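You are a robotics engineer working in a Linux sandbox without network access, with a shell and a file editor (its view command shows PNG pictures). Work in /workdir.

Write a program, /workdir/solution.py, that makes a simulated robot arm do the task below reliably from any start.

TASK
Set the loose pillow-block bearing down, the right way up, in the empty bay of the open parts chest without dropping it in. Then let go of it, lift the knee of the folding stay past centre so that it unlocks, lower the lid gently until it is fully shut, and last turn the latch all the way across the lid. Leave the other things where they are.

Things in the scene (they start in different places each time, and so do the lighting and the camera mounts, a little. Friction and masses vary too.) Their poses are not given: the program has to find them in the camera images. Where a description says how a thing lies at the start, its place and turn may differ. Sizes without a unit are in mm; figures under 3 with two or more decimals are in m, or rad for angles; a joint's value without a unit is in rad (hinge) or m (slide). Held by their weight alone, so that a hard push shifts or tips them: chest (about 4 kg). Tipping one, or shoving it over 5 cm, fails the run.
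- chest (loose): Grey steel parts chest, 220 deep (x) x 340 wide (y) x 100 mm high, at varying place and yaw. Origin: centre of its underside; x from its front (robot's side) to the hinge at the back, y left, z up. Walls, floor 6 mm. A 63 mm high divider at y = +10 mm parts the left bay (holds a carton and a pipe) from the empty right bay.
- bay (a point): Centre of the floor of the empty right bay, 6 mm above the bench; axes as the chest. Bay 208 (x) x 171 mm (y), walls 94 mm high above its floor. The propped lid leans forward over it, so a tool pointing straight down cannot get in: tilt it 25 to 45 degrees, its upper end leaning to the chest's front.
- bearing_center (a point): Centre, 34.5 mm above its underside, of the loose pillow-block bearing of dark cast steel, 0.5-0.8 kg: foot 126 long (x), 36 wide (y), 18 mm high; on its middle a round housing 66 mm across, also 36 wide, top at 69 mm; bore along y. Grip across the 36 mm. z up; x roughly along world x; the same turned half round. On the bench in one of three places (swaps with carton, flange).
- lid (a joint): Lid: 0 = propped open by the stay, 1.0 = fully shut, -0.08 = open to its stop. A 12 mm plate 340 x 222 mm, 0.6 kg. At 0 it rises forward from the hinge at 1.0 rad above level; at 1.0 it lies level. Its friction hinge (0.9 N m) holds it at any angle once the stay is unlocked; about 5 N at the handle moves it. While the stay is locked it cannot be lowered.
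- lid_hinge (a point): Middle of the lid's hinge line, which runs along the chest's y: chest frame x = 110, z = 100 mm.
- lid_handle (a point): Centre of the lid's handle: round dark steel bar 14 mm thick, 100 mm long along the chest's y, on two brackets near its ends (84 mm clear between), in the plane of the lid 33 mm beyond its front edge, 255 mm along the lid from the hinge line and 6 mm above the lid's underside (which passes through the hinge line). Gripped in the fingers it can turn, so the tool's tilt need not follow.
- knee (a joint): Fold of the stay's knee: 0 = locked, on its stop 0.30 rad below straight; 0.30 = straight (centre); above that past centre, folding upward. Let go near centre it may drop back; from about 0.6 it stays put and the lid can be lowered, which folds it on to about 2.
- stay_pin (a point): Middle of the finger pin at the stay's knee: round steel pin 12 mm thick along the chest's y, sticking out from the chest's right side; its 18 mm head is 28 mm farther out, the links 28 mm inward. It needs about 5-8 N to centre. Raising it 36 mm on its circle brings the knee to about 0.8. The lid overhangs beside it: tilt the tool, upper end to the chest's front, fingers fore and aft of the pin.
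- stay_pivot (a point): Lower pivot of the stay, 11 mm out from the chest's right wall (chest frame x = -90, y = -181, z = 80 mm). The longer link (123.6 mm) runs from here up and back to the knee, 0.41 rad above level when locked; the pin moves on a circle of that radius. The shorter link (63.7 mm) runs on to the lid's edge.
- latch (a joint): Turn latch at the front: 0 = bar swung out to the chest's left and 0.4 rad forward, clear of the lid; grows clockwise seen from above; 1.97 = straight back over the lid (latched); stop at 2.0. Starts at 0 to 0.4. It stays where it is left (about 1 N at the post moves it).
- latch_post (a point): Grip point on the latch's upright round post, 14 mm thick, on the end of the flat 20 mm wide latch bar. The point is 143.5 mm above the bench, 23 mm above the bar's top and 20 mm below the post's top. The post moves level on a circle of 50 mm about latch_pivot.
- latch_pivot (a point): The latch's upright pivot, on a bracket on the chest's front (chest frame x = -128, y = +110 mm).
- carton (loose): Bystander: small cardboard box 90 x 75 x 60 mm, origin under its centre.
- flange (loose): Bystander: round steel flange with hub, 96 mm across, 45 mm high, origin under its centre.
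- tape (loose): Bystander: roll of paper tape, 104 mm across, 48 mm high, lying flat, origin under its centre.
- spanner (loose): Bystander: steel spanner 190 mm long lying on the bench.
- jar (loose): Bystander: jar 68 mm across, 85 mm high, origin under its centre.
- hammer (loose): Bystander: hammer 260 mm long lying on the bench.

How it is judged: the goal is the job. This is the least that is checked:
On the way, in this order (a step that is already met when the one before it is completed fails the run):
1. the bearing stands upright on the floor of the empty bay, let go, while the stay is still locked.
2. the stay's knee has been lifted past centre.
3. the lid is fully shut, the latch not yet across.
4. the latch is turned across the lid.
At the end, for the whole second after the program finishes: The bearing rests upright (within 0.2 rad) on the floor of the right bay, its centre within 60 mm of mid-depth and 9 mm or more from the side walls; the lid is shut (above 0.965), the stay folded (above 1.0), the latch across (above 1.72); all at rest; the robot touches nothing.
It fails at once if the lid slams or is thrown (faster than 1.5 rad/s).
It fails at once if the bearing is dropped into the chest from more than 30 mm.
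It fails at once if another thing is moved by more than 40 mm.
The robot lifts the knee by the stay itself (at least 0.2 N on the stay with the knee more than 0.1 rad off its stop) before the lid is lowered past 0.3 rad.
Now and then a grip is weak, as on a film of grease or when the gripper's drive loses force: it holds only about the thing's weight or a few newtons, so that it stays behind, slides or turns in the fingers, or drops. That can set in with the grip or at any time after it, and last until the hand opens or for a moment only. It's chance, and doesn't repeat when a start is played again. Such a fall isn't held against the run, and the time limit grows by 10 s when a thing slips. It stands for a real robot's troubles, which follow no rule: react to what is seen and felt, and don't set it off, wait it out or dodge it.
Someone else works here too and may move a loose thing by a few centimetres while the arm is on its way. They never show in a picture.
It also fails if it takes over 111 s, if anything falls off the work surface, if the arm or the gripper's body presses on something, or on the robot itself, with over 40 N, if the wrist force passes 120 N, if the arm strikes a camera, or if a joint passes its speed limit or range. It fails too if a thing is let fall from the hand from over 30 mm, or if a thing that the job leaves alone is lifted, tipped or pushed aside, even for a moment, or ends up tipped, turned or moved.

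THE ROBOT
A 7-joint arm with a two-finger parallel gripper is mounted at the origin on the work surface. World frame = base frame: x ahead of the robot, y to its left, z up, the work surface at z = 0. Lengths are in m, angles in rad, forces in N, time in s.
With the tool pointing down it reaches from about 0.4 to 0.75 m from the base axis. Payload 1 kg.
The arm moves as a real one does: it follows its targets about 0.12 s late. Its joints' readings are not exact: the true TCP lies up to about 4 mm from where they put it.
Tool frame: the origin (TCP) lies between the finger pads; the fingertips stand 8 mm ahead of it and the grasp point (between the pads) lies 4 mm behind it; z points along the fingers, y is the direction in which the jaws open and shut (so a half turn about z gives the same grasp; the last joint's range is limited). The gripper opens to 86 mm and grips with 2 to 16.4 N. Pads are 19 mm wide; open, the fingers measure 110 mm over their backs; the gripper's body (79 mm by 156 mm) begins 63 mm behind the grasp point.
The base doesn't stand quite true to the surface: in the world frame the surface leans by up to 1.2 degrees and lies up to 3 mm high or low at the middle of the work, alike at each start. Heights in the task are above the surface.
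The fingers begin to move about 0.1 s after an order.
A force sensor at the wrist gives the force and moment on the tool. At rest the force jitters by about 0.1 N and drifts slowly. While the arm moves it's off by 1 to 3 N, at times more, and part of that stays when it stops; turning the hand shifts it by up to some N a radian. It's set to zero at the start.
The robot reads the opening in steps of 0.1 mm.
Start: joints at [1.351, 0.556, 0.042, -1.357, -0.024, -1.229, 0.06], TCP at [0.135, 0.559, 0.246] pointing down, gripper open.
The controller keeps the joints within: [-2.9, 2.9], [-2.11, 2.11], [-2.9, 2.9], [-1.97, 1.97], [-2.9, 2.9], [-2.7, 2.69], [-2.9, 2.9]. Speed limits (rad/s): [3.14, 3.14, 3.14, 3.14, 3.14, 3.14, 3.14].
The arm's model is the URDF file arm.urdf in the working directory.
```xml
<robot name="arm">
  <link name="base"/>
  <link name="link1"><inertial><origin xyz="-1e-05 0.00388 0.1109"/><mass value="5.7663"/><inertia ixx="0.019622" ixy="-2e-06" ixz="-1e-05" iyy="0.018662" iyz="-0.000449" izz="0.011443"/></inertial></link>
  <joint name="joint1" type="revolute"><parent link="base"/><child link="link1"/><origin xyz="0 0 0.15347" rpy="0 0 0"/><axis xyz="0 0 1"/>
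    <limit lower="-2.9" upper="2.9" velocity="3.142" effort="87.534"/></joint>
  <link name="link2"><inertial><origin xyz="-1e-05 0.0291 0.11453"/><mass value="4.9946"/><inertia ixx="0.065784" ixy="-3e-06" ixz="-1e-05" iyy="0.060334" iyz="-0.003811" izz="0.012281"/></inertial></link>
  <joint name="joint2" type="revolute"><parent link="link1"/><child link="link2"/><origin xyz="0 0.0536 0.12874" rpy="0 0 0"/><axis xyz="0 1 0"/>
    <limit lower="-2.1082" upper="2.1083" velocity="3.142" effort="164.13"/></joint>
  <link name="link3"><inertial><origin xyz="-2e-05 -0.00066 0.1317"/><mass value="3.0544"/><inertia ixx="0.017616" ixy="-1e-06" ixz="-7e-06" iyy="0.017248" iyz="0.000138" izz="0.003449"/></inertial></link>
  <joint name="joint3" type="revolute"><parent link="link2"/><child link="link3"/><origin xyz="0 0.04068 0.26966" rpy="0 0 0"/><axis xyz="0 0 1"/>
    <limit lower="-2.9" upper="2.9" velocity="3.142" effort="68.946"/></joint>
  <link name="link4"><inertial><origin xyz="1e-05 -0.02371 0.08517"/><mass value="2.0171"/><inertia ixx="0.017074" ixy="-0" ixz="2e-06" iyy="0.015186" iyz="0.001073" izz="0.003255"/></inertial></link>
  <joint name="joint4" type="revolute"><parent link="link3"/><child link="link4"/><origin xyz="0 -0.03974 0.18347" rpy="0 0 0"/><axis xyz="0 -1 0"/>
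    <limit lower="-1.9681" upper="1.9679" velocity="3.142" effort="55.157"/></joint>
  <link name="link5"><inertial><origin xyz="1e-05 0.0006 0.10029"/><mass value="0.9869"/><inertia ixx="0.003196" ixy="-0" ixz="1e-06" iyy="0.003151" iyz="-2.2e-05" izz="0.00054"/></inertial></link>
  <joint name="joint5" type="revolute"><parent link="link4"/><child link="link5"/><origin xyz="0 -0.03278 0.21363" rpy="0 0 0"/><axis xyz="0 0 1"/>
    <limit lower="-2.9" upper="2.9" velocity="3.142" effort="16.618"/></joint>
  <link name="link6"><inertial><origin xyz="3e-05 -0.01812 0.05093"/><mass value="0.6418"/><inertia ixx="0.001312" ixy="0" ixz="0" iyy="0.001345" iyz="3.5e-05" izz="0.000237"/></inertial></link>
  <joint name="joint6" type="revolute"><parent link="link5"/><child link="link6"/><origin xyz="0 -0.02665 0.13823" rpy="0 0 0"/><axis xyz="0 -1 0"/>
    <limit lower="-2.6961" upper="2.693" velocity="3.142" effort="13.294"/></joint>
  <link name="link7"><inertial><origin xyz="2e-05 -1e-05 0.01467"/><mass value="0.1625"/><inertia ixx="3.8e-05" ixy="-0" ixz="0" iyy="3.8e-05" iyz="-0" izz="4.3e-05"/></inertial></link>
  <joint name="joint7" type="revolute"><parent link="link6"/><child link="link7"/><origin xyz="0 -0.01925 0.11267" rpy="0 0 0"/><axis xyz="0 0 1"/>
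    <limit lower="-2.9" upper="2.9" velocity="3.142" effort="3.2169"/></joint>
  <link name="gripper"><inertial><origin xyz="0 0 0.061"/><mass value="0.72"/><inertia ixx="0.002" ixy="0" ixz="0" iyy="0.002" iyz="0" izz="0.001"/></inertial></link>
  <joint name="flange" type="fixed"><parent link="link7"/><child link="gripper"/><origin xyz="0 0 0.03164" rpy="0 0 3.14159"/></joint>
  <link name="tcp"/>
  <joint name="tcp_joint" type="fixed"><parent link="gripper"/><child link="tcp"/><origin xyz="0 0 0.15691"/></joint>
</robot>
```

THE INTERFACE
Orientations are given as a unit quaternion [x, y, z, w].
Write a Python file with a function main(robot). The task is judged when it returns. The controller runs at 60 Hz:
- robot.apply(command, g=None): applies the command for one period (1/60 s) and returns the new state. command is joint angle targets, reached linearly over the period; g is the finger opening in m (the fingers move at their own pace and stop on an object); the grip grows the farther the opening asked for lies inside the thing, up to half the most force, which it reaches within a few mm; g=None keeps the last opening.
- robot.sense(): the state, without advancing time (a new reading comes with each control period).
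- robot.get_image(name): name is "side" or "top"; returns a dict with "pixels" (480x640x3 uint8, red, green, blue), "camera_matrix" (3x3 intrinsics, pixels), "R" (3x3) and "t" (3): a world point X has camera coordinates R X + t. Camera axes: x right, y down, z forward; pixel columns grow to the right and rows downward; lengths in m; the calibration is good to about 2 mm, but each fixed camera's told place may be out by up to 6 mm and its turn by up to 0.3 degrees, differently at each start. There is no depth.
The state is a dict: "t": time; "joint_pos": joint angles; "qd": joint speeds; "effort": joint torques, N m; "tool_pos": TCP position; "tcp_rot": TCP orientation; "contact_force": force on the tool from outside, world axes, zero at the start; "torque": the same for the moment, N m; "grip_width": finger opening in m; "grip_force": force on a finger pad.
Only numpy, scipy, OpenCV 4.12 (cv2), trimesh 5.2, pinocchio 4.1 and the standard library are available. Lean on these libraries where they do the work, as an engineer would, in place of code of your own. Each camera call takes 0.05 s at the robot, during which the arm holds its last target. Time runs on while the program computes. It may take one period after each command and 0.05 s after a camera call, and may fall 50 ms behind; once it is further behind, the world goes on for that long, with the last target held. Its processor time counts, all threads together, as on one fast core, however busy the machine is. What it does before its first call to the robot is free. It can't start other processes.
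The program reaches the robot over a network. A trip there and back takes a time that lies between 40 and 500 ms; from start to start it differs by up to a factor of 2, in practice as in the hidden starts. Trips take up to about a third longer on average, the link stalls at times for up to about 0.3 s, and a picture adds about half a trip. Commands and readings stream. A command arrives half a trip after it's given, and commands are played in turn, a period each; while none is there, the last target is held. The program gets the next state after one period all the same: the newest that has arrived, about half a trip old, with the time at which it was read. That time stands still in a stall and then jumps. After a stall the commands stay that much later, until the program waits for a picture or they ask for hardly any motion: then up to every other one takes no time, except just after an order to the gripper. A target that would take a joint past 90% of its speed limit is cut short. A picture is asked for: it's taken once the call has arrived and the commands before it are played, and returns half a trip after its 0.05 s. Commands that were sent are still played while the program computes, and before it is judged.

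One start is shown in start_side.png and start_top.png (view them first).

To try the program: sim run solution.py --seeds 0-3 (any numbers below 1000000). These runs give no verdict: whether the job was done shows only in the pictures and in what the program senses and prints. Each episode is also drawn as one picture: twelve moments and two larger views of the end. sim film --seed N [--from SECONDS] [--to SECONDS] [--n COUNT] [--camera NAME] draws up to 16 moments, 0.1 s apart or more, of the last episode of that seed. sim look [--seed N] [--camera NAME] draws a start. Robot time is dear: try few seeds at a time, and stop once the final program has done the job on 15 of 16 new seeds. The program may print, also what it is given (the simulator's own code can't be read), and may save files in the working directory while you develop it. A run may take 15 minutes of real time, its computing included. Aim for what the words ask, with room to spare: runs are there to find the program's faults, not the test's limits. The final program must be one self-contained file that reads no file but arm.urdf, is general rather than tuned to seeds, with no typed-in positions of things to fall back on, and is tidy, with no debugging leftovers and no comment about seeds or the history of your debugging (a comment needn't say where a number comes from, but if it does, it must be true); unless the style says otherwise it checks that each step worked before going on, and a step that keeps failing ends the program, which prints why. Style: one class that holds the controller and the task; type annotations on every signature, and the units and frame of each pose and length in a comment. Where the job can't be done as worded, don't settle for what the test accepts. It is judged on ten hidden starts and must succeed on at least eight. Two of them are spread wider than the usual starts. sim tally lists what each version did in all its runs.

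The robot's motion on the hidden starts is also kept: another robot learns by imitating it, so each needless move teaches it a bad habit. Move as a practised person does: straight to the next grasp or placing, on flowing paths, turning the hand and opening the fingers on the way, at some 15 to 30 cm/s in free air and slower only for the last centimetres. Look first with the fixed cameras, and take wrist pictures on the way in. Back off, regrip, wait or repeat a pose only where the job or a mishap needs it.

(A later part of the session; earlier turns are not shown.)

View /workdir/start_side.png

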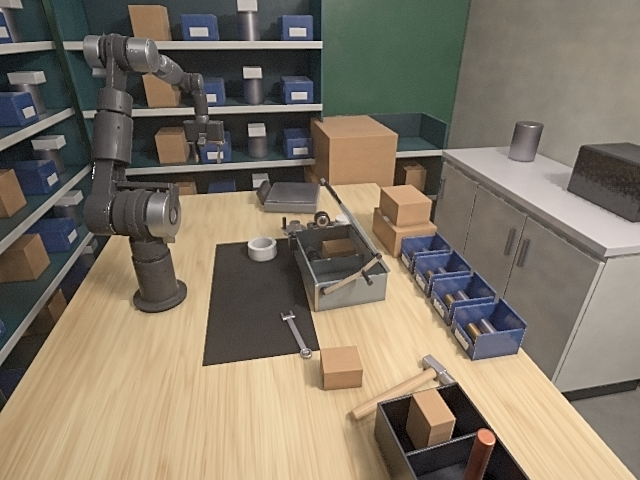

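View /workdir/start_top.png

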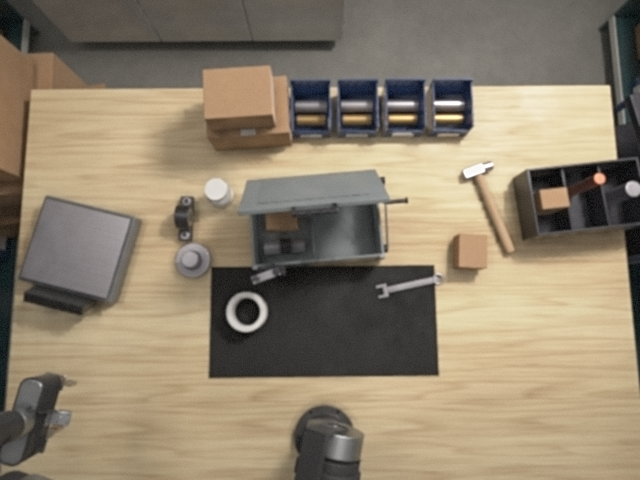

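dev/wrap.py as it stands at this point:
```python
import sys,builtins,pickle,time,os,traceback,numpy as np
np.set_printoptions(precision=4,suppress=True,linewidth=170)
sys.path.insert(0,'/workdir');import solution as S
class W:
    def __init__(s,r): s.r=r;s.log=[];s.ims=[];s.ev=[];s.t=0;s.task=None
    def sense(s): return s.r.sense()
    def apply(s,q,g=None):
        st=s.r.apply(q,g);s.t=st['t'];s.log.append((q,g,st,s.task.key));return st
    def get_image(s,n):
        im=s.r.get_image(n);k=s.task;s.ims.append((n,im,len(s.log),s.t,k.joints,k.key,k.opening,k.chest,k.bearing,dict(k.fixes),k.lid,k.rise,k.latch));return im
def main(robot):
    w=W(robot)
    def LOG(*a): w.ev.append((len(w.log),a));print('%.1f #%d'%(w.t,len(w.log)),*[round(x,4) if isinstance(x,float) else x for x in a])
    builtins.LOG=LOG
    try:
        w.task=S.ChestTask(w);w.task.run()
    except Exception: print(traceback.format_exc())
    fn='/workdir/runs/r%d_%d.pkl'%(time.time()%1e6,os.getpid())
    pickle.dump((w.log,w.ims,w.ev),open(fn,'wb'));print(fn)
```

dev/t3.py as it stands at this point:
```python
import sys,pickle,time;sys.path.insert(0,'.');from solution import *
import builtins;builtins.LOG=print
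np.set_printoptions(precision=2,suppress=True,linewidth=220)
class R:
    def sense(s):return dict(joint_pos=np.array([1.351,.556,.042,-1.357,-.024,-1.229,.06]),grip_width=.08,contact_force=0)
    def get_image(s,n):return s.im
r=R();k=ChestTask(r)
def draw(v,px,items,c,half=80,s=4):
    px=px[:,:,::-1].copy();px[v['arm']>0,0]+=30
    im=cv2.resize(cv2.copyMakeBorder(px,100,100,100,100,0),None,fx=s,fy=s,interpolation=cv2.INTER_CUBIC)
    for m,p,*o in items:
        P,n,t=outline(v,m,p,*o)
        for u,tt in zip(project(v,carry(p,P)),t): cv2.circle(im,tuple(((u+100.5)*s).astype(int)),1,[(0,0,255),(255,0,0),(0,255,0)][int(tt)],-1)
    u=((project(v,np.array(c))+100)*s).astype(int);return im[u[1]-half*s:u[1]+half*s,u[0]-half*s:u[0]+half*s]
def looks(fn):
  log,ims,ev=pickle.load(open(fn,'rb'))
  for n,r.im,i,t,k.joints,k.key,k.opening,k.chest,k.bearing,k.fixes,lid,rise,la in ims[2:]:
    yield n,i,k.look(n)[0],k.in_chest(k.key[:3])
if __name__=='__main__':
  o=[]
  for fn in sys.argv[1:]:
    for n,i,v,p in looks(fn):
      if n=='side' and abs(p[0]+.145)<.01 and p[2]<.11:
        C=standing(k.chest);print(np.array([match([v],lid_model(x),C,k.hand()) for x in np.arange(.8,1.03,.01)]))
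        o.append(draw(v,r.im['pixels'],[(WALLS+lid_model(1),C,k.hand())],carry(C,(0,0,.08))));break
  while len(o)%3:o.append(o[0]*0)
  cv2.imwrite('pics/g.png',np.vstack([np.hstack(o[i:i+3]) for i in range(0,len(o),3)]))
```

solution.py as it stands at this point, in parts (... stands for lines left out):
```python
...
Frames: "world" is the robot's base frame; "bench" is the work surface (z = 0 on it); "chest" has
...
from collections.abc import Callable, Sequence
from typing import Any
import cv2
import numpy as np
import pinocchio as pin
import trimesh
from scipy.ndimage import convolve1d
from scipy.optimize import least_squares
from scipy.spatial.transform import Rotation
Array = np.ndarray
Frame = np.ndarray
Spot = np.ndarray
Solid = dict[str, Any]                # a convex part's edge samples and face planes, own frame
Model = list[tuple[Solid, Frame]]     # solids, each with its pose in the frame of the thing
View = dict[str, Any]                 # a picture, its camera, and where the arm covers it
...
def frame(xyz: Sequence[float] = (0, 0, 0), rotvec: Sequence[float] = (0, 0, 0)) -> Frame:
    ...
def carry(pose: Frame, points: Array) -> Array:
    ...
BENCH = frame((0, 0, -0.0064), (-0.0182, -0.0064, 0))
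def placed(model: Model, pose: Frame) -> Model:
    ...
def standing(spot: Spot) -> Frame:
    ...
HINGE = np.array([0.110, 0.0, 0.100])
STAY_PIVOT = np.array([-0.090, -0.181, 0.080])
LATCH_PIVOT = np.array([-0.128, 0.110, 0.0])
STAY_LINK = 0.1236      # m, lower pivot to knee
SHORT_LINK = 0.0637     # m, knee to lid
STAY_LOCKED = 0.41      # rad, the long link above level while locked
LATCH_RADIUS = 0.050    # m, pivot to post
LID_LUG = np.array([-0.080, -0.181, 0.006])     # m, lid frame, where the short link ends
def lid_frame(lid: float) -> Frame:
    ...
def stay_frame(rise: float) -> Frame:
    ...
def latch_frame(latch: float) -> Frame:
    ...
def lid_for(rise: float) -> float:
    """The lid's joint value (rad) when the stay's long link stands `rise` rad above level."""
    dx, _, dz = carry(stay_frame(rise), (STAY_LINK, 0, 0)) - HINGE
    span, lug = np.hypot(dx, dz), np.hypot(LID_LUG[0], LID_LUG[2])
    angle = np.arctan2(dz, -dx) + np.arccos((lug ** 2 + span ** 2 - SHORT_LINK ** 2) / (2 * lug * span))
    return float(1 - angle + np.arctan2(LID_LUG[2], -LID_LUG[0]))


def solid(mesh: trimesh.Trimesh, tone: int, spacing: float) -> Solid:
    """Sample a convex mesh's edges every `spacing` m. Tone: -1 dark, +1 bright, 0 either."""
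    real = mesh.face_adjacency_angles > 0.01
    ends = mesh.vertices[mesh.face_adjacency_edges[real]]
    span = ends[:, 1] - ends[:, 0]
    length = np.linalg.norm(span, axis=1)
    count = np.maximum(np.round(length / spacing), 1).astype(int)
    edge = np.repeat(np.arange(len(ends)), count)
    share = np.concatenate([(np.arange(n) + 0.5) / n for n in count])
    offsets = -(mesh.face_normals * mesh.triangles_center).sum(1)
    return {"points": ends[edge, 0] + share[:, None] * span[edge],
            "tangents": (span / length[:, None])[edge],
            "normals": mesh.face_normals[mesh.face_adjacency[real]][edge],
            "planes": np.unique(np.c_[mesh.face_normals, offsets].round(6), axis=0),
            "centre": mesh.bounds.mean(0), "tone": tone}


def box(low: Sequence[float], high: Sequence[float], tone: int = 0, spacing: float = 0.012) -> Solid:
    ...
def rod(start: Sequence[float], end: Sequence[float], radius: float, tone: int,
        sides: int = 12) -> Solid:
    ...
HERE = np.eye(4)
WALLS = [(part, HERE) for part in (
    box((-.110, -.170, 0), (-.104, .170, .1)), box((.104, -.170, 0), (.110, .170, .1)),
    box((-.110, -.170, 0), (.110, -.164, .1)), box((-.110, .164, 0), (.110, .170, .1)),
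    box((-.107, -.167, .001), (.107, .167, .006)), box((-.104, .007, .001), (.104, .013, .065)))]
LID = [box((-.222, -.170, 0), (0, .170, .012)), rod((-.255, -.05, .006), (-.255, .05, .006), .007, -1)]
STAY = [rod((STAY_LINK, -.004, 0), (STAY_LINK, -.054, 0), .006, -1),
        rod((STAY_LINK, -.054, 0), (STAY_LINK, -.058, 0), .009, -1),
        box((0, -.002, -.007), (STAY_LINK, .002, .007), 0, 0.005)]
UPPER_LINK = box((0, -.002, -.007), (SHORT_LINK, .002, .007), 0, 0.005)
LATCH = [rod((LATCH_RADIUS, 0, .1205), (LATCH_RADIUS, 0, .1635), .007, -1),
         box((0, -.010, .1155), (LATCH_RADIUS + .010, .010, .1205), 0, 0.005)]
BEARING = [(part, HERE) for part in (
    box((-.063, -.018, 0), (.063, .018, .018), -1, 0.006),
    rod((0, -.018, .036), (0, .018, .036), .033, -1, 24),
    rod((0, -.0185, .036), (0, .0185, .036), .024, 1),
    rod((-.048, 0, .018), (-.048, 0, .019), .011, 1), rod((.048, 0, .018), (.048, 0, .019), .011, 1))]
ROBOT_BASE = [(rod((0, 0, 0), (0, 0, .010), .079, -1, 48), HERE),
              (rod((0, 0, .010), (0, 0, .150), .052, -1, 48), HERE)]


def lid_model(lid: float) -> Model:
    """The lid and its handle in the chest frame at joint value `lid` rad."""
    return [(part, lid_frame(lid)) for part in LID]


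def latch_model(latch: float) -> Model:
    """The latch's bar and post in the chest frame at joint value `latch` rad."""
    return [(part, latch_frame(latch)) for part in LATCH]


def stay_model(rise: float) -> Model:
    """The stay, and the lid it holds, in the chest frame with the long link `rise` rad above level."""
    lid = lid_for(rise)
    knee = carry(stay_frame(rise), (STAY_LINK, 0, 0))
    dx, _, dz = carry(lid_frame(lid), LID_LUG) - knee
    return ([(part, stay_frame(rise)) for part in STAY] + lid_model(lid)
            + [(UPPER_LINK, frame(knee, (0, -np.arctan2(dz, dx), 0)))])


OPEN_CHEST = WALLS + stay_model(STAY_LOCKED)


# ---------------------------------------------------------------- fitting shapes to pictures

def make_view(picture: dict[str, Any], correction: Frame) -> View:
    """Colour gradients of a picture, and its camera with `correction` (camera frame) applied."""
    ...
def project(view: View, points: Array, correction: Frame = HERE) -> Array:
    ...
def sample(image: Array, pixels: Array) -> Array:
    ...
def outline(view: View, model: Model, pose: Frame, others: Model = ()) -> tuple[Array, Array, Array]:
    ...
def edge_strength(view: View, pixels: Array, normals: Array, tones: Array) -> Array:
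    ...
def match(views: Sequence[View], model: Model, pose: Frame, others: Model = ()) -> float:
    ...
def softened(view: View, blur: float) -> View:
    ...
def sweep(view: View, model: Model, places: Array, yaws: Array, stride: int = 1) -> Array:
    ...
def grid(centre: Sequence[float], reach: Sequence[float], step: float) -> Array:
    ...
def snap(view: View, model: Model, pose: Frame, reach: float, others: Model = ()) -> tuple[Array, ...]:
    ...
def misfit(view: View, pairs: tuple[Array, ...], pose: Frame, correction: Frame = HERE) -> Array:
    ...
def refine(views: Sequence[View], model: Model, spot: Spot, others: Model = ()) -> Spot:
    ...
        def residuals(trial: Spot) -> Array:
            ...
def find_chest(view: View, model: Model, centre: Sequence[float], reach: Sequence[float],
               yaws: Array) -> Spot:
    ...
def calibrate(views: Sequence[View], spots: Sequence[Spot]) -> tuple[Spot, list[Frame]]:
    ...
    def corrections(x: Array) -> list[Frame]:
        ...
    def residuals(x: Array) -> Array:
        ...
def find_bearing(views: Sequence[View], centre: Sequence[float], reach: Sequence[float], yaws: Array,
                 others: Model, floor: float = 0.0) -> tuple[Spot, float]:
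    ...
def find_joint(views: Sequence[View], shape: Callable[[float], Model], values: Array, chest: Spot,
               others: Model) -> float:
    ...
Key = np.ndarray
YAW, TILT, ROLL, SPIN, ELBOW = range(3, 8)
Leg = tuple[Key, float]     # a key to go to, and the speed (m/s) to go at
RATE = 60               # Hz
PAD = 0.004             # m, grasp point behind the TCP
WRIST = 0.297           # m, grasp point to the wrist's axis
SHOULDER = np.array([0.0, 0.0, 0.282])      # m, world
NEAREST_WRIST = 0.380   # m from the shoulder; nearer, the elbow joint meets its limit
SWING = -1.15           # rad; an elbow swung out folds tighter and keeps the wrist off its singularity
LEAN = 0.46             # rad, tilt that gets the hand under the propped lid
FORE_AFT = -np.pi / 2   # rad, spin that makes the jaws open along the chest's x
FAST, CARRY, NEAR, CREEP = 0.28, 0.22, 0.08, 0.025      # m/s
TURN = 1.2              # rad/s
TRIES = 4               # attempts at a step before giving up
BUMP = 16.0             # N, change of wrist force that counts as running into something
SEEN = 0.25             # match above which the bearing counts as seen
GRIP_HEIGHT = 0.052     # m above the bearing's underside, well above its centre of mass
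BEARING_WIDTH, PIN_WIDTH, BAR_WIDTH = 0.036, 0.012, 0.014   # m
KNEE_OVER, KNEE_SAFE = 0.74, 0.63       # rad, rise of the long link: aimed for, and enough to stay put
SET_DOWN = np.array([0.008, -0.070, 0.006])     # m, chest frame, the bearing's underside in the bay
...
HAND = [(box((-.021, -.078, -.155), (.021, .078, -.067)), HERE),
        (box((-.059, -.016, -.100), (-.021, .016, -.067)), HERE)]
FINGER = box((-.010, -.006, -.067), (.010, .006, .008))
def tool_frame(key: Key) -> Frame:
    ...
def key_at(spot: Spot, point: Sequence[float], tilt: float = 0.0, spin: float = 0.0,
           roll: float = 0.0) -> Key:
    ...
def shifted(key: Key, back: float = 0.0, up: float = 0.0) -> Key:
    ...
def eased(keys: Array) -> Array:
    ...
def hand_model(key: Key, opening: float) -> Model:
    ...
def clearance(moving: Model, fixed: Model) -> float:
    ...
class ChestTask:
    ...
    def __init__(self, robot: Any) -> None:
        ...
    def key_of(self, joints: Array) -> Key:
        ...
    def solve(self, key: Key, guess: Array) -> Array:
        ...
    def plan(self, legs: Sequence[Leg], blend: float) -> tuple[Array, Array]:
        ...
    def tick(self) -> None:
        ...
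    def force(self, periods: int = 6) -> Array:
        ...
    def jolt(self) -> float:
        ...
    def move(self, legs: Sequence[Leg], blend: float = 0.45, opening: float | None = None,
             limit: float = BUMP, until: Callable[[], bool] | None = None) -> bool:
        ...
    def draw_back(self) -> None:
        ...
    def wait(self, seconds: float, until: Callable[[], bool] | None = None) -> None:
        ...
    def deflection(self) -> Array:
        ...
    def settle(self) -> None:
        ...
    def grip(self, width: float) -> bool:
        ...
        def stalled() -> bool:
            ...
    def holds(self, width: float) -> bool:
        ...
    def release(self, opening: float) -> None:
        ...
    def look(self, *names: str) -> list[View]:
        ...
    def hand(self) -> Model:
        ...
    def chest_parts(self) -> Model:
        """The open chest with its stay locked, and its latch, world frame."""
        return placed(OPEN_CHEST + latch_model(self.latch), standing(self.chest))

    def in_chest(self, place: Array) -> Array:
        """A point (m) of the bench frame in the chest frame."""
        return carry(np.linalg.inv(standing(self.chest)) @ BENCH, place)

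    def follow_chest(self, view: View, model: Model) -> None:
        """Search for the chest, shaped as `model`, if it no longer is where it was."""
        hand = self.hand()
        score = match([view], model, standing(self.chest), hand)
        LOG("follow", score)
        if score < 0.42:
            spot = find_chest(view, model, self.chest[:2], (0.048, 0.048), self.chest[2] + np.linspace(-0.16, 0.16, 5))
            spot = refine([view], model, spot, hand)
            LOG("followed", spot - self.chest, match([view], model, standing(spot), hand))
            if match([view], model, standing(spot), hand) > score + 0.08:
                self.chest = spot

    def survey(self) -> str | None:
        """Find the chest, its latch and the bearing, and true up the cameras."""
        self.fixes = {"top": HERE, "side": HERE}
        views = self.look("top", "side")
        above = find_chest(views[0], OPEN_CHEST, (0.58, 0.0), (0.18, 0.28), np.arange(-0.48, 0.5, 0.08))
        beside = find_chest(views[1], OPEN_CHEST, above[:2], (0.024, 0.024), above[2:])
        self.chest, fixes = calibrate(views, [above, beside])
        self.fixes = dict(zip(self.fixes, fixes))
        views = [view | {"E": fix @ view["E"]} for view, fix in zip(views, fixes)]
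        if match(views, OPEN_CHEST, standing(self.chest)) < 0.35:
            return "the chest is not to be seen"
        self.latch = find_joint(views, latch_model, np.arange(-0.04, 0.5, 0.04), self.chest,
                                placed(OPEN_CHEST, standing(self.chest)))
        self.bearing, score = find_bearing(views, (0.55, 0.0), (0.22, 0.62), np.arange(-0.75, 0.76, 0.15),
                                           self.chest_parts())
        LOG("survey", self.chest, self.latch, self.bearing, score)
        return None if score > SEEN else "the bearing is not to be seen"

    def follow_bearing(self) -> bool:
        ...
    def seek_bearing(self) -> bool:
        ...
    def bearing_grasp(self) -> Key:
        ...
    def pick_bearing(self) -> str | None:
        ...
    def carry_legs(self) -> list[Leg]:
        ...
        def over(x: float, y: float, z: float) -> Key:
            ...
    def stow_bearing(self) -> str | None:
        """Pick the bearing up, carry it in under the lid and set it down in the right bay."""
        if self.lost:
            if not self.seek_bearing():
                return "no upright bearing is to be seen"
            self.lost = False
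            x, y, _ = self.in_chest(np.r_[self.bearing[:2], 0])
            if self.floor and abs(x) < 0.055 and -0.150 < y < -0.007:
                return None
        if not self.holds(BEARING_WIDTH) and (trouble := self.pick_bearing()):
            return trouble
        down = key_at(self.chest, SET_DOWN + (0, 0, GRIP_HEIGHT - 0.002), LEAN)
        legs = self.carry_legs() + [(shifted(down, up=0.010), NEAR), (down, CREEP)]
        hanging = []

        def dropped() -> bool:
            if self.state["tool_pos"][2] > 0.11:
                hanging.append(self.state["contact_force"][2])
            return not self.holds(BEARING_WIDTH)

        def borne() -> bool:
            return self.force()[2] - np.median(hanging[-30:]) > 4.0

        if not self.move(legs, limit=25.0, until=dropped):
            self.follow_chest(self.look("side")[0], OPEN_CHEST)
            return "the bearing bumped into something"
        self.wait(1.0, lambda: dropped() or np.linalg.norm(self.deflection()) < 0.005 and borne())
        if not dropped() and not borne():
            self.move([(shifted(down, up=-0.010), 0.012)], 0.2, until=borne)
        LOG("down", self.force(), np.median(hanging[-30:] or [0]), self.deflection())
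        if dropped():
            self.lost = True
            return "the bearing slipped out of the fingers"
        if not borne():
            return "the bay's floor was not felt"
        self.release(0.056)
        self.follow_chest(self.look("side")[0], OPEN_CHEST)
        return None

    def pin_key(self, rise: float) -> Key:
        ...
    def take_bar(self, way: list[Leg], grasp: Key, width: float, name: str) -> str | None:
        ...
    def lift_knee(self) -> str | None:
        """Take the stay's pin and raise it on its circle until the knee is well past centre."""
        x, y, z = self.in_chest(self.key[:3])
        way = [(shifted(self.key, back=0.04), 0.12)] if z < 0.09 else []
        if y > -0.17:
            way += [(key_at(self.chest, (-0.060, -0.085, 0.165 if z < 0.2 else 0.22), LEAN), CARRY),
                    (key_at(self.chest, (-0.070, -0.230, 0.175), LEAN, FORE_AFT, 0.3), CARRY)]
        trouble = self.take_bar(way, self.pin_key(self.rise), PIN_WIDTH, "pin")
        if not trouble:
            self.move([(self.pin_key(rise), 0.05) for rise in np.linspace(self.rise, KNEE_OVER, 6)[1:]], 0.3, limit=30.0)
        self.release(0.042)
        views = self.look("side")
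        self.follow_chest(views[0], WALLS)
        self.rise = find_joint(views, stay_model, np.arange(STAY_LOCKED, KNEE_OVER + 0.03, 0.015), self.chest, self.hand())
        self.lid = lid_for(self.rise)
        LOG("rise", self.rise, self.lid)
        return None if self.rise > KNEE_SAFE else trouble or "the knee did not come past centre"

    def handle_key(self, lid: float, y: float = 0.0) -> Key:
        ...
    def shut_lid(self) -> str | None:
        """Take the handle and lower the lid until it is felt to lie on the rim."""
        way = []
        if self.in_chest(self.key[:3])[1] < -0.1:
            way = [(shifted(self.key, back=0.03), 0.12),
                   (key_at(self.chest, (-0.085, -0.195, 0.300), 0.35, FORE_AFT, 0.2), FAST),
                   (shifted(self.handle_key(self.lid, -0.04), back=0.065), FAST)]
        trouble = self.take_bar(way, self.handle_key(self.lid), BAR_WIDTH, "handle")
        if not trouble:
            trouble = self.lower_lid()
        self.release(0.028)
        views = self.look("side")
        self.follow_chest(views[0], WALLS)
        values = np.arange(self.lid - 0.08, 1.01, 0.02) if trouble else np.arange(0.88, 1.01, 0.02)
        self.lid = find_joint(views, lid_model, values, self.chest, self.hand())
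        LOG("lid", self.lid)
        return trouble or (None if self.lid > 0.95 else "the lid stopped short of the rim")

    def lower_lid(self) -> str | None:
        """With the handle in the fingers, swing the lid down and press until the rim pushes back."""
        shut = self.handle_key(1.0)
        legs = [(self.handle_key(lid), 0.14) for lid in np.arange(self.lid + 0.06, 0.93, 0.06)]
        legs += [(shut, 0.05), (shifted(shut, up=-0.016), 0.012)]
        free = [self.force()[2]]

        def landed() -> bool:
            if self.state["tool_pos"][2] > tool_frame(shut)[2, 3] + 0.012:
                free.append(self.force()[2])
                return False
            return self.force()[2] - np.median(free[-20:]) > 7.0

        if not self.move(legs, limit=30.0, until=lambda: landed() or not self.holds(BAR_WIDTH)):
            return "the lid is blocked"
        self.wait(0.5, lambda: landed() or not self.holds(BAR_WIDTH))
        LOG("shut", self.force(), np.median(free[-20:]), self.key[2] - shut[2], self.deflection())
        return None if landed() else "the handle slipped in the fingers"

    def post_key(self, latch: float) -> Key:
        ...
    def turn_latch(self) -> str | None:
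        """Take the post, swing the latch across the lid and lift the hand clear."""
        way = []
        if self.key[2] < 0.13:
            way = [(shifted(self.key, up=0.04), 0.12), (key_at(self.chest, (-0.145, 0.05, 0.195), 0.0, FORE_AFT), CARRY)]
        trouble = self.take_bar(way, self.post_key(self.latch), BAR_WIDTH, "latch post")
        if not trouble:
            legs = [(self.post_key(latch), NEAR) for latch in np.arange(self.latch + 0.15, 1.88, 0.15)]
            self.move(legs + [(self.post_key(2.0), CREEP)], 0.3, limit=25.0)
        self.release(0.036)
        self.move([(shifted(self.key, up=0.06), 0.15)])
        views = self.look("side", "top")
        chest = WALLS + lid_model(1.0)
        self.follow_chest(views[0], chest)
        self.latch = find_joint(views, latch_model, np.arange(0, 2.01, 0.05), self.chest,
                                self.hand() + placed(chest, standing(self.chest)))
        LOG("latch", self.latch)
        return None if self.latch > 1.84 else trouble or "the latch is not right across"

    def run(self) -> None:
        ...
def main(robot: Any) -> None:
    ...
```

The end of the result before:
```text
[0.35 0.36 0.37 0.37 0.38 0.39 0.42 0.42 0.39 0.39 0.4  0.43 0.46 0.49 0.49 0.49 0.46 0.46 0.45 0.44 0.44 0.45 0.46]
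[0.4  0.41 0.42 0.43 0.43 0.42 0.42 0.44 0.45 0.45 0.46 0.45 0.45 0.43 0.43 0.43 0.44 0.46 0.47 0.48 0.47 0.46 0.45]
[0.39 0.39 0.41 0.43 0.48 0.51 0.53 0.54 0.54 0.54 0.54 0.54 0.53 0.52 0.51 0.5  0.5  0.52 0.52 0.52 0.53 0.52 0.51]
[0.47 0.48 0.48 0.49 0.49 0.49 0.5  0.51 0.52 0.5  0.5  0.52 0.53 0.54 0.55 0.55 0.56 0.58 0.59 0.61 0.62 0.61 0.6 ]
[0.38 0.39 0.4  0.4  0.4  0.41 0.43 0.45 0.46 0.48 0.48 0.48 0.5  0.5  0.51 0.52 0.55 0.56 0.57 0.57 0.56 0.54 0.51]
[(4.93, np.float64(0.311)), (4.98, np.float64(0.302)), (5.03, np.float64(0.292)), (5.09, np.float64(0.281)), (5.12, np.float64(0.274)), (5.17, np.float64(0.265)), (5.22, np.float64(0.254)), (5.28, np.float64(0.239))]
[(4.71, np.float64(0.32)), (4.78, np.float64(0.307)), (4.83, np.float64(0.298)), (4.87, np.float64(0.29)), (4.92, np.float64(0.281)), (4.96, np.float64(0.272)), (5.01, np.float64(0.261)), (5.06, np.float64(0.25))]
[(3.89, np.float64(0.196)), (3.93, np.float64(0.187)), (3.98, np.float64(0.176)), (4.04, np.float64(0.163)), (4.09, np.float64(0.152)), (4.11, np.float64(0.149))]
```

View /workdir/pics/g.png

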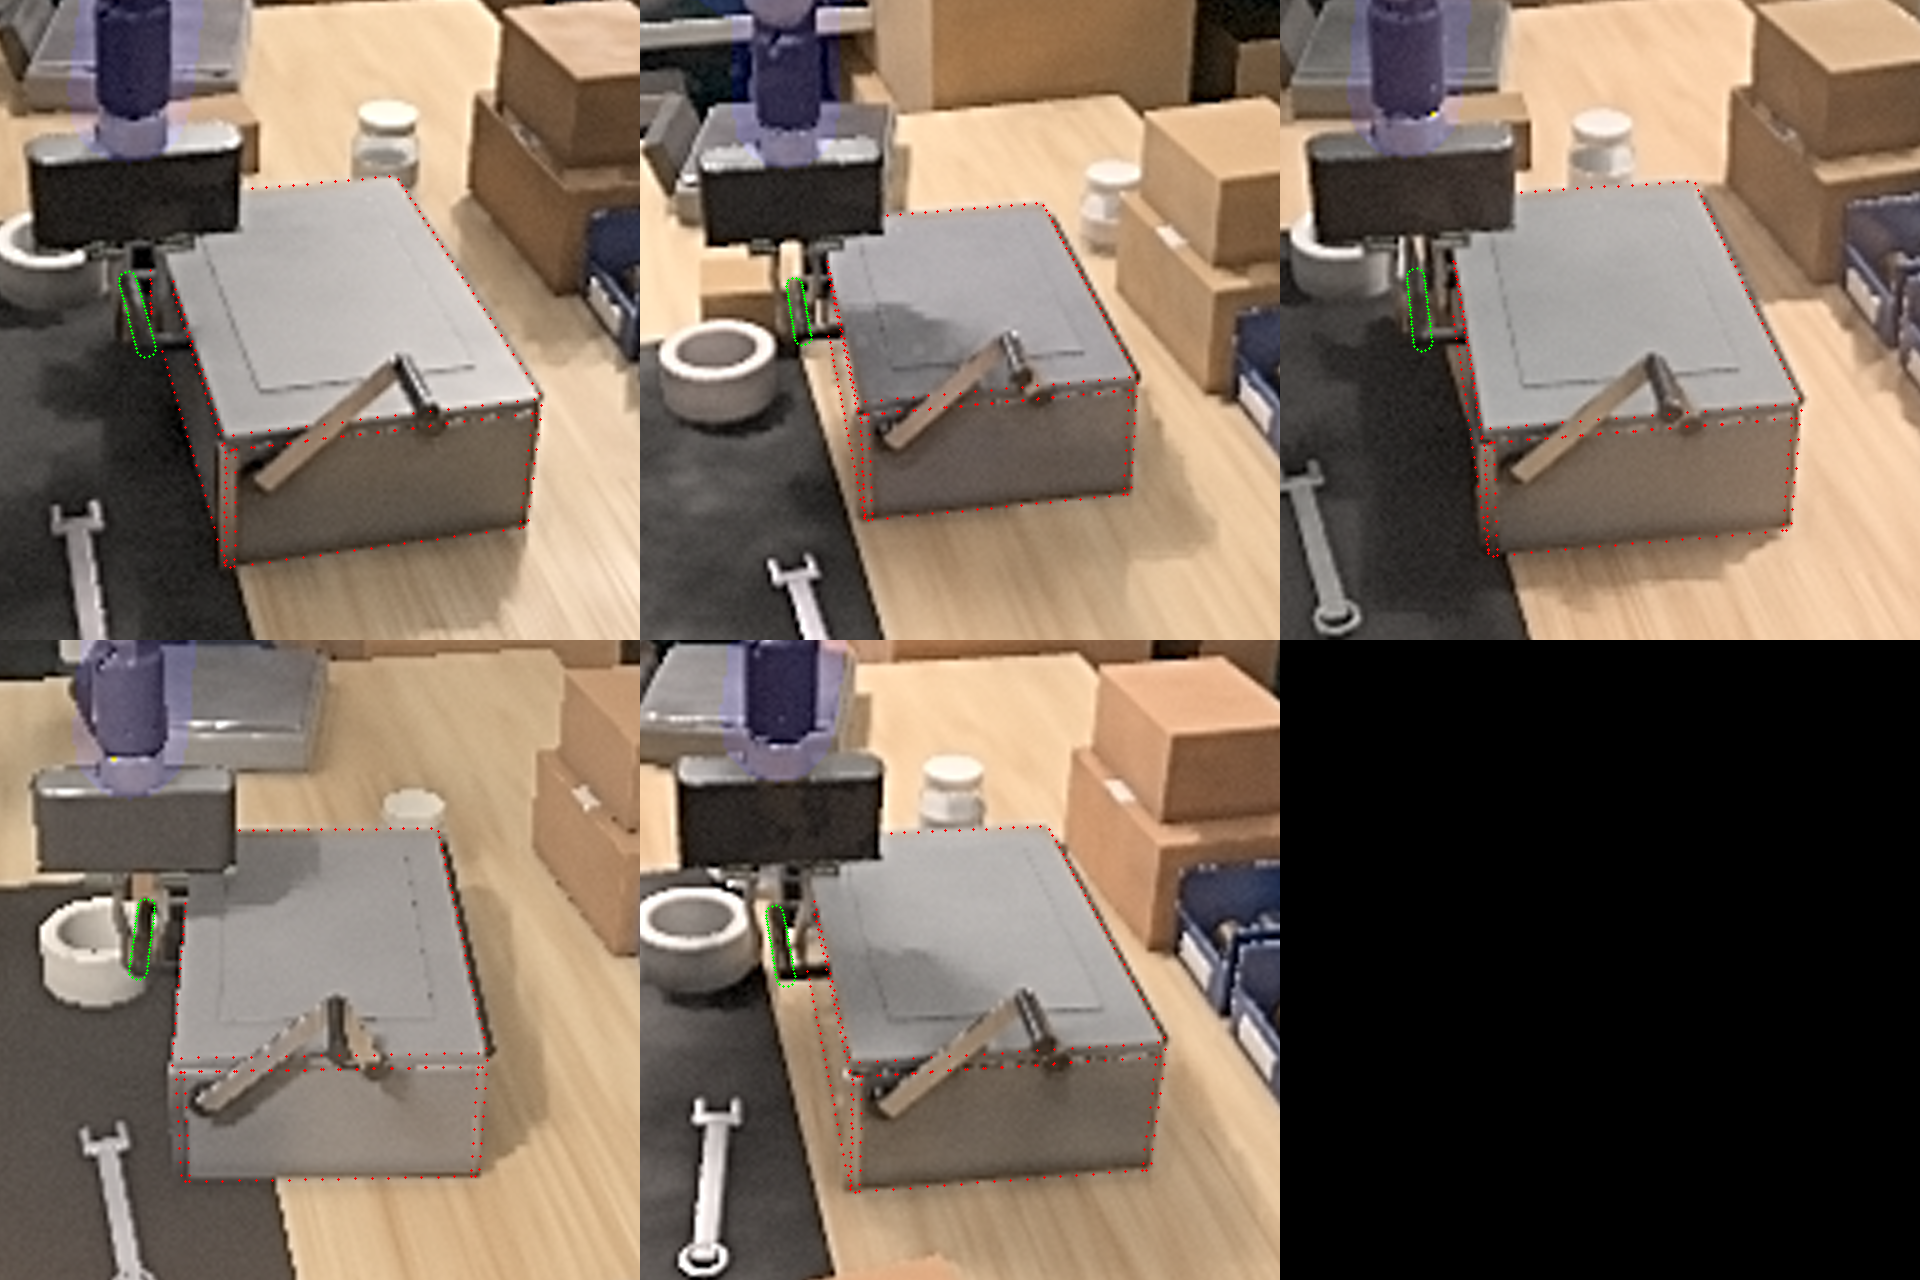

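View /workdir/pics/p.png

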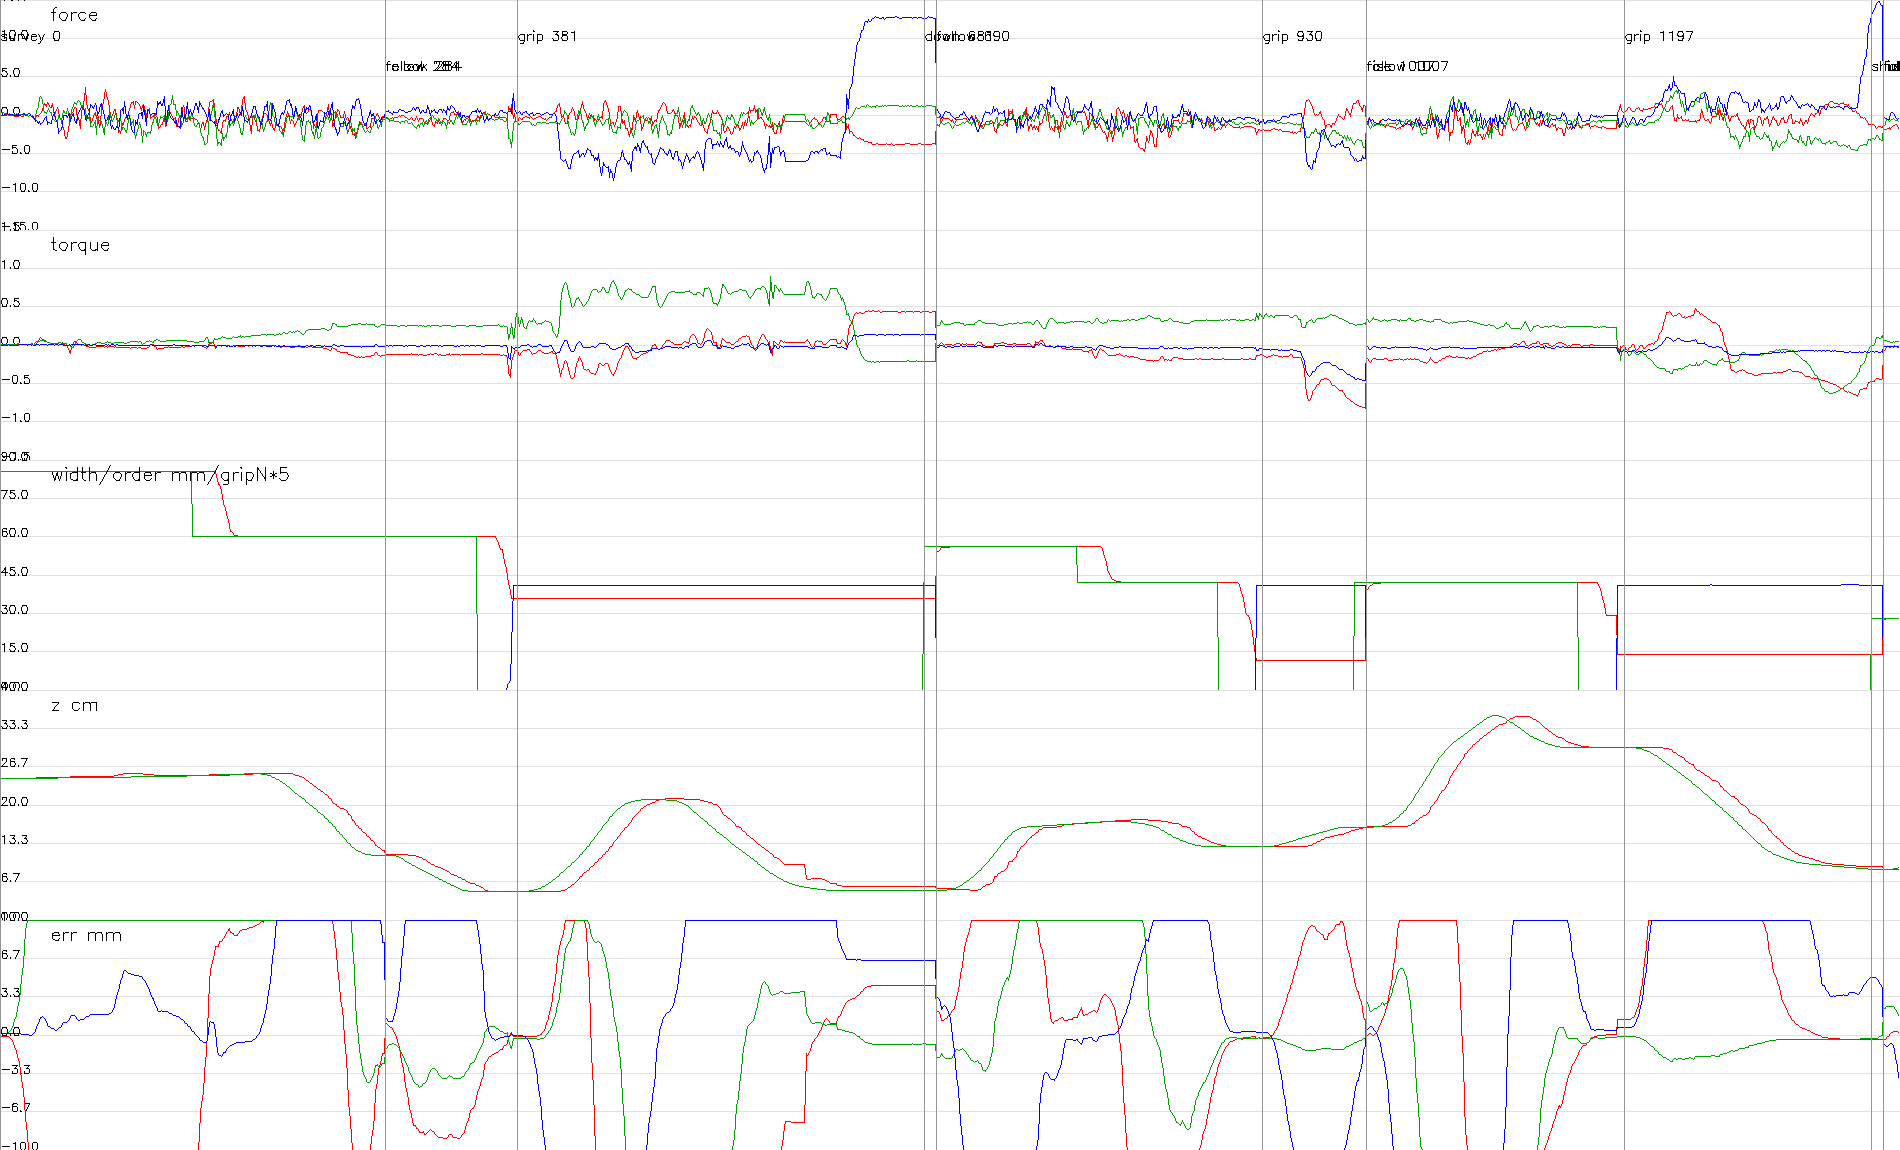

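```bash
cd /workdir; python - <<'E'
p=open('dev/part1.py').read()
a=p.index('def lid_model');b=p.index('def latch_model');p=p[:a]+p[b:]
a=p.index('def stay_model');b=p.index('OPEN_CHEST =')
p=p[:a]+'''def linkage(rise: float, lid: float) -> Model:
    """The stay and the lid in the chest frame, at a rise of the long link and a lid value (rad)."""
    knee = carry(stay_frame(rise), (STAY_LINK, 0, 0))
    dx, _, dz = carry(lid_frame(lid), LID_LUG) - knee
    return ([(part, stay_frame(rise)) for part in STAY] + [(part, lid_frame(lid)) for part in LID]
            + [(UPPER_LINK, frame(knee, (0, -np.arctan2(dz, dx), 0)))])


def propped(rise: float) -> Model:
    """The linkage with the lid still up and the long link `rise` rad above level."""
    return linkage(rise, lid_for(rise))


def folded(lid: float) -> Model:
    """The linkage with the knee past centre and the lid at joint value `lid` rad."""
    return linkage(rise_for(lid), lid)


'''+p[b:]
p=p.replace("stay_model(STAY_LOCKED)","propped(STAY_LOCKED)")
p=p.replace("def solid(",'''def rise_for(lid: float) -> float:
    """The long link's rise (rad above level) with the knee past centre and the lid at `lid` rad."""
    dx, _, dz = carry(lid_frame(lid), LID_LUG) - STAY_PIVOT
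    span = np.hypot(dx, dz)
    cosine = (STAY_LINK ** 2 + span ** 2 - SHORT_LINK ** 2) / (2 * STAY_LINK * span)
    return float(np.arctan2(dz, dx) + np.arccos(min(cosine, 1.0)))


def solid(''',1)
open('dev/part1.py','w').write(p)
s=open('dev/part2.py').read()
a=s.index('    def follow_chest');b=s.index('    def survey')
s=s[:a]+'''    def follow_chest(self, view: View, model: Model) -> bool:
        """Search for the chest, shaped as `model`, if it matches badly; True if it had been moved."""
        hand = self.hand()
        score = match([view], model, standing(self.chest), hand)
        LOG("follow", score)
        if score > 0.47:
            return False
        spot = find_chest(view, model, self.chest[:2], (0.048, 0.048), self.chest[2] + np.linspace(-0.16, 0.16, 5))
        spot = refine([view], model, spot, hand)
        LOG("followed", spot - self.chest, match([view], model, standing(spot), hand))
        moved = match([view], model, standing(spot), hand) > score + 0.1
        if moved:
            self.chest = spot
        return moved

    def read_linkage(self, shape: Callable[[float], Model], values: Array) -> float:
        """Which of `values` (rad) the side camera shows the stay and lid to be at."""
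        view = self.look("side")[0]
        for _ in range(2):
            value = find_joint([view], shape, values, self.chest, self.hand())
            if not self.follow_chest(view, WALLS + shape(value)):
                break
        return value

'''+s[b:]
s=s.replace('''        views = self.look("side")
        self.follow_chest(views[0], WALLS)
        self.rise = find_joint(views, stay_model, np.arange(STAY_LOCKED, KNEE_OVER + 0.03, 0.015), self.chest, self.hand())
''','''        self.rise = self.read_linkage(propped, np.arange(STAY_LOCKED, KNEE_OVER, 0.015))
''')
s=s.replace('''        views = self.look("side")
        self.follow_chest(views[0], WALLS)
        values = np.arange(self.lid - 0.08, 1.01, 0.02) if trouble else np.arange(0.88, 1.01, 0.02)
        self.lid = find_joint(views, lid_model, values, self.chest, self.hand())
        LOG("lid", self.lid)
        return trouble or (None if self.lid > 0.95 else "the lid stopped short of the rim")
''','''        self.lid = self.read_linkage(folded, np.linspace(0, 1, 51) if trouble else np.ones(1))
        LOG("lid", self.lid)
        return trouble
''')
s=s.replace("(shifted(shut, up=-0.016), 0.012)]","(shifted(shut, up=-0.020), 0.016)]").replace("[2, 3] + 0.012:","[2, 3] + 0.006:")
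s=s.replace("free.append(self.force()[2])\n                return False","free.append(self.force()[2])\n                return False")
s=s.replace("WALLS + lid_model(1.0)","WALLS + folded(1.0)").replace("self.post_key(2.0), CREEP","self.post_key(2.05), CREEP")
s=s.replace("np.linalg.norm(self.deflection()) < 0.005 and borne()","np.linalg.norm(self.deflection()) < 0.010 and borne()")
open('dev/part2.py','w').write(s)
t=open('dev/t3.py').read().replace("lid_model(x)","folded(x)").replace("lid_model(1)","folded(1)").replace("np.arange(.8,1.03,.01)","np.arange(.6,1.03,.02)");open('dev/t3.py','w').write(t)
E
cat dev/part1.py dev/part2.py > solution.py; python dev/t3.py runs/r224835_7189.pkl runs/r224832_7186.pkl runs/r224834_7187.pkl runs/r224836_7191.pkl runs/r224605_5423.pkl; sim run dev/wrap.py --seeds 12-17 | grep -v "follow 0.[56]"
```

```text
[0.33 0.35 0.35 0.36 0.37 0.37 0.37 0.39 0.4  0.4  0.42 0.44 0.45 0.48 0.47 0.49 0.54 0.57 0.56 0.56 0.56 0.57]
[0.35 0.36 0.35 0.34 0.36 0.37 0.37 0.37 0.38 0.38 0.4  0.42 0.43 0.43 0.46 0.48 0.49 0.49 0.51 0.54 0.54 0.53]
[0.32 0.32 0.32 0.33 0.35 0.35 0.35 0.38 0.41 0.43 0.44 0.46 0.5  0.53 0.55 0.56 0.57 0.57 0.57 0.59 0.59 0.58]
[0.23 0.24 0.25 0.26 0.27 0.29 0.3  0.32 0.35 0.37 0.4  0.42 0.44 0.47 0.5  0.52 0.55 0.56 0.57 0.58 0.59 0.58]
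[0.33 0.34 0.33 0.32 0.33 0.34 0.36 0.37 0.37 0.39 0.41 0.42 0.44 0.47 0.5  0.52 0.55 0.56 0.59 0.61 0.61 0.58]
seed 12: stopped at 13.56 s: the arm or the gripper's body pressed on something with over 40 N (gripper body/arm wrist3 on latch_c2) (13.56 s, 2.35 s of it while the program computed)
  peaks (forces smoothed over 0.04 s; joint_speed as a share of its limit): {'wrist_N': 38.86, 'joint_speed': 0.48}
  printed:
    0.0 #0 survey [ 0.5671 -0.0062 -0.097 ] 0.08 [0.3855 0.2822 0.0765] 0.2793
    3.9 #129 relook [-0.0023 -0.0049  0.1033] 0.2479
    3.9 #129 relook [-0.0018 -0.006   0.1292] 0.2468
    stow_bearing: the bearing is no longer where it was.
    5.6 #189 seek [(array([0.3844, 0.2817, 0.0962]), 0.31781160831451416, 0.0), (array([ 0.4248,  0.1792, -1.6237]), 0.313923180103302, 0.0)]
    7.4 #241 relook [-0.0013 -0.005   0.0891] 0.2472
    7.4 #241 relook [-0.0007 -0.0059  0.1165] 0.2392
    stow_bearing: the bearing is no longer where it was.
    8.9 #301 seek [(array([ 0.3861,  0.2766, -0.1316]), 0.27190956473350525, 0.0), (array([ 0.4238,  0.1198, -1.4989]), 0.2963884472846985, 0.0)]
    12.1 #435 relook [0.0001 0.016  0.0549] 0.2138
    12.1 #435 relook [ 0.0002 -0.0024 -0.001 ] 0.297
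    13.3 #482 BUMP [-2.8697 14.3816 16.9889] [-0.156   0.1185  0.066 ]
seed 13: ran (32.87 s, 1.18 s of it while the program computed)
  peaks (forces smoothed over 0.04 s; joint_speed as a share of its limit): {'wrist_N': 16.55, 'joint_speed': 0.49}; upsets: ['bearing was moved 32 mm at 2.9 s']
  printed:
    0.0 #0 survey [ 0.5275  0.0594 -0.0754] 0.2 [ 0.4128  0.4051 -0.2898] 0.5329
    3.8 #135 relook [-0.0176 -0.0268 -0.003 ] 0.4741
    3.8 #135 relook [-0.0171 -0.0274 -0.0068] 0.5007
    6.2 #244 grip 0.0359 8.1869 [0.6767 0.5364 0.5175] [ 0.0003 -0.0004  0.0001]
    11.5 #563 down [ 0.4861  1.4571 -0.4863] -4.4985 [ 0.0009 -0.0007  0.0015]
    16.2 #824 grip 0.0117 8.1931 [ 0.0798 -0.2422 -0.4049] [-0.0006  0.0004 -0.0003]
    17.5 #901 rise 0.725 0.0845
    21.0 #1092 grip 0.0137 8.1962 [-0.322   0.1125  1.0875] [-0.0006 -0.      0.    ]
    24.3 #1292 shut [-2.8639 -1.7895  7.9007] 0.2244 -0.0187 [-0.001   0.0003  0.0095]
    24.5 #1301 lid 1.0
    28.0 #1477 grip 0.0137 8.1992 [1.635  0.2016 0.2136] [-0.0001  0.0002  0.    ]
    30.8 #1644 latch 1.95
    Done: bearing stowed, lid shut and latched.
    /workdir/runs/r224953_11151.pkl
seed 14: ran (32.06 s, 1.45 s of it while the program computed)
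  peaks (forces smoothed over 0.04 s; joint_speed as a share of its limit): {'wrist_N': 16.09, 'joint_speed': 0.38}
  printed:
    0.0 #0 survey [ 0.5702 -0.0196  0.1088] 0.36 [ 0.4828  0.2933 -0.1317] 0.4727
    4.2 #139 relook [-0.0004 -0.0001  0.0137] 0.4903
    6.2 #240 grip 0.0362 8.0956 [ 0.0666 -0.8491 -0.6571] [ 0.0003 -0.0008  0.    ]
    11.0 #527 down [-0.3498  0.8846 -2.3425] -6.3797 [0.001  0.0002 0.0011]
    15.5 #777 grip 0.0117 8.189 [-1.8785  0.4742 -0.9206] [-0.0012 -0.0004 -0.0003]
    16.8 #854 rise 0.74 0.101
    20.6 #1055 grip 0.0137 8.181 [-2.4741  0.3919  0.7234] [-0.0014 -0.0003 -0.0001]
    23.8 #1248 shut [-3.5559 -2.9001  8.3643] 1.0167 -0.0152 [-0.0008 -0.0002  0.0067]
    24.0 #1257 lid 1.0
    27.2 #1431 grip 0.0137 8.1996 [-0.3142  0.4279  0.2895] [-0.0002  0.0002  0.0001]
    29.8 #1591 follow 0.4803
    29.8 #1591 latch 1.95
    Done: bearing stowed, lid shut and latched.
    /workdir/runs/r224952_11153.pkl
seed 15: ran (31.22 s, 1.22 s of it while the program computed)
  peaks (forces smoothed over 0.04 s; joint_speed as a share of its limit): {'wrist_N': 14.2, 'joint_speed': 0.39}
  printed:
    0.0 #0 survey [ 0.5985  0.0435 -0.1411] 0.12 [ 0.5104  0.3255 -0.1558] 0.4413
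    3.9 #139 relook [-0.     -0.0002  0.0281] 0.4188
    3.9 #139 follow 0.4821
    6.0 #238 grip 0.0361 8.165 [ 0.0125 -1.9014 -0.2228] [ 0.0004 -0.0006  0.0001]
    11.1 #550 down [ 0.6858 -0.3791 -0.7525] -4.8931 [ 0.0011 -0.0003  0.0014]
    15.6 #798 grip 0.0117 8.1949 [-0.2444 -1.4254  0.3156] [ 0.0005 -0.0003  0.0006]
    16.8 #875 rise 0.74 0.101
    20.2 #1061 grip 0.0137 8.1955 [ 4.1658 -1.7214 -2.72  ] [ 0.0023 -0.0006  0.0009]
    22.9 #1223 shut [ 1.8853 -3.3982  9.0009] 1.6475 -0.0069 [0.0002 0.     0.0063]
    23.0 #1232 lid 1.0
    26.3 #1408 grip 0.0137 8.1975 [-0.2244 -1.539  -0.2496] [0.0004 0.0002 0.0001]
    29.3 #1585 latch 1.85
    Done: bearing stowed, lid shut and latched.
    /workdir/runs/r224954_11154.pkl
seed 16: ran (31.17 s, 1.28 s of it while the program computed)
  peaks (forces smoothed over 0.04 s; joint_speed as a share of its limit): {'wrist_N': 15.87, 'joint_speed': 0.37}; upsets: ['bearing was moved 20 mm at 3.1 s']
  printed:
    0.0 #0 survey [ 0.604   0.0499 -0.0435] 0.32 [ 0.4562  0.2997 -0.1486] 0.4855
    3.9 #134 relook [-0.0119  0.0165 -0.0023] 0.4402
    3.9 #134 relook [-0.0106  0.0165 -0.0089] 0.4786
    6.2 #235 grip 0.0363 8.0849 [-1.2394  0.1934 -0.4504] [ 0.0001 -0.0002  0.0001]
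    11.2 #536 down [-0.9808  1.7866 -1.5834] -5.6282 [0.0015 0.0004 0.0017]
    15.7 #789 grip 0.0117 8.1911 [0.3561 2.2231 0.5145] [ 0.0006 -0.0002  0.0006]
    17.0 #866 rise 0.68 0.043
    20.5 #1053 grip 0.0137 8.1987 [-10.4181   4.0177   4.738 ] [-0.0043  0.0003 -0.0012]
    23.1 #1213 shut [5.2525 4.3921 9.4188] 1.189 -0.0048 [ 0.0015 -0.0004  0.0085]
    23.3 #1222 lid 1.0
    26.5 #1394 grip 0.0137 8.1938 [ 0.8937  2.6261 -0.6743] [0.0009 0.0004 0.0002]
    29.2 #1559 latch 1.9
    Done: bearing stowed, lid shut and latched.
    /workdir/runs/r224979_12365.pkl
seed 17: ran (33.33 s, 1.13 s of it while the program computed)
  peaks (forces smoothed over 0.04 s; joint_speed as a share of its limit): {'wrist_N': 14.88, 'joint_speed': 0.52}
  printed:
    0.0 #0 survey [ 0.554  -0.0281 -0.0417] 0.08 [ 0.3381 -0.3489  0.2785] 0.5042
    6.1 #287 relook [-0.0004 -0.0002 -0.0067] 0.4727
    8.1 #386 grip 0.0361 8.157 [ 1.655  -1.7334  0.5008] [ 0.     -0.0004  0.0001]
    12.6 #655 down [-0.621   0.0295 -1.3337] -6.1552 [0.0026 0.     0.0044]
    17.1 #908 grip 0.0117 8.1941 [ 0.065  -0.9454 -0.0526] [-0.0003 -0.0002  0.0001]
    18.4 #985 follow 0.4945
    18.4 #985 rise 0.725 0.0845
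    21.8 #1173 grip 0.0137 8.1955 [ 2.3707 -1.568  -0.3114] [ 0.0011 -0.0008  0.001 ]
    24.7 #1346 shut [ 0.3607 -5.3784  8.3751] 1.0156 -0.0116 [-0.0004 -0.0002  0.0061]
    24.8 #1355 follow 0.4977
    24.8 #1355 lid 1.0
    28.0 #1526 grip 0.0137 8.1988 [ 0.5241 -1.1421  0.3109] [0.0001 0.0002 0.0001]
    31.1 #1708 follow 0.4664
    31.1 #1708 followed [ 0.0017  0.0008 -0.0013] 0.4677
    31.1 #1708 latch 2.0
    Done: bearing stowed, lid shut and latched.
    /workdir/runs/r225005_13287.pkl
seed 12 drawn, picture: /workdir/pics/film_25_12.png
seed 13 drawn, picture: /workdir/pics/film_25_13.png
seed 14 drawn, picture: /workdir/pics/film_25_14.png
seed 15 drawn, picture: /workdir/pics/film_25_15.png
seed 16 drawn, picture: /workdir/pics/film_25_16.png
seed 17 drawn, picture: /workdir/pics/film_25_17.png
6 run
```

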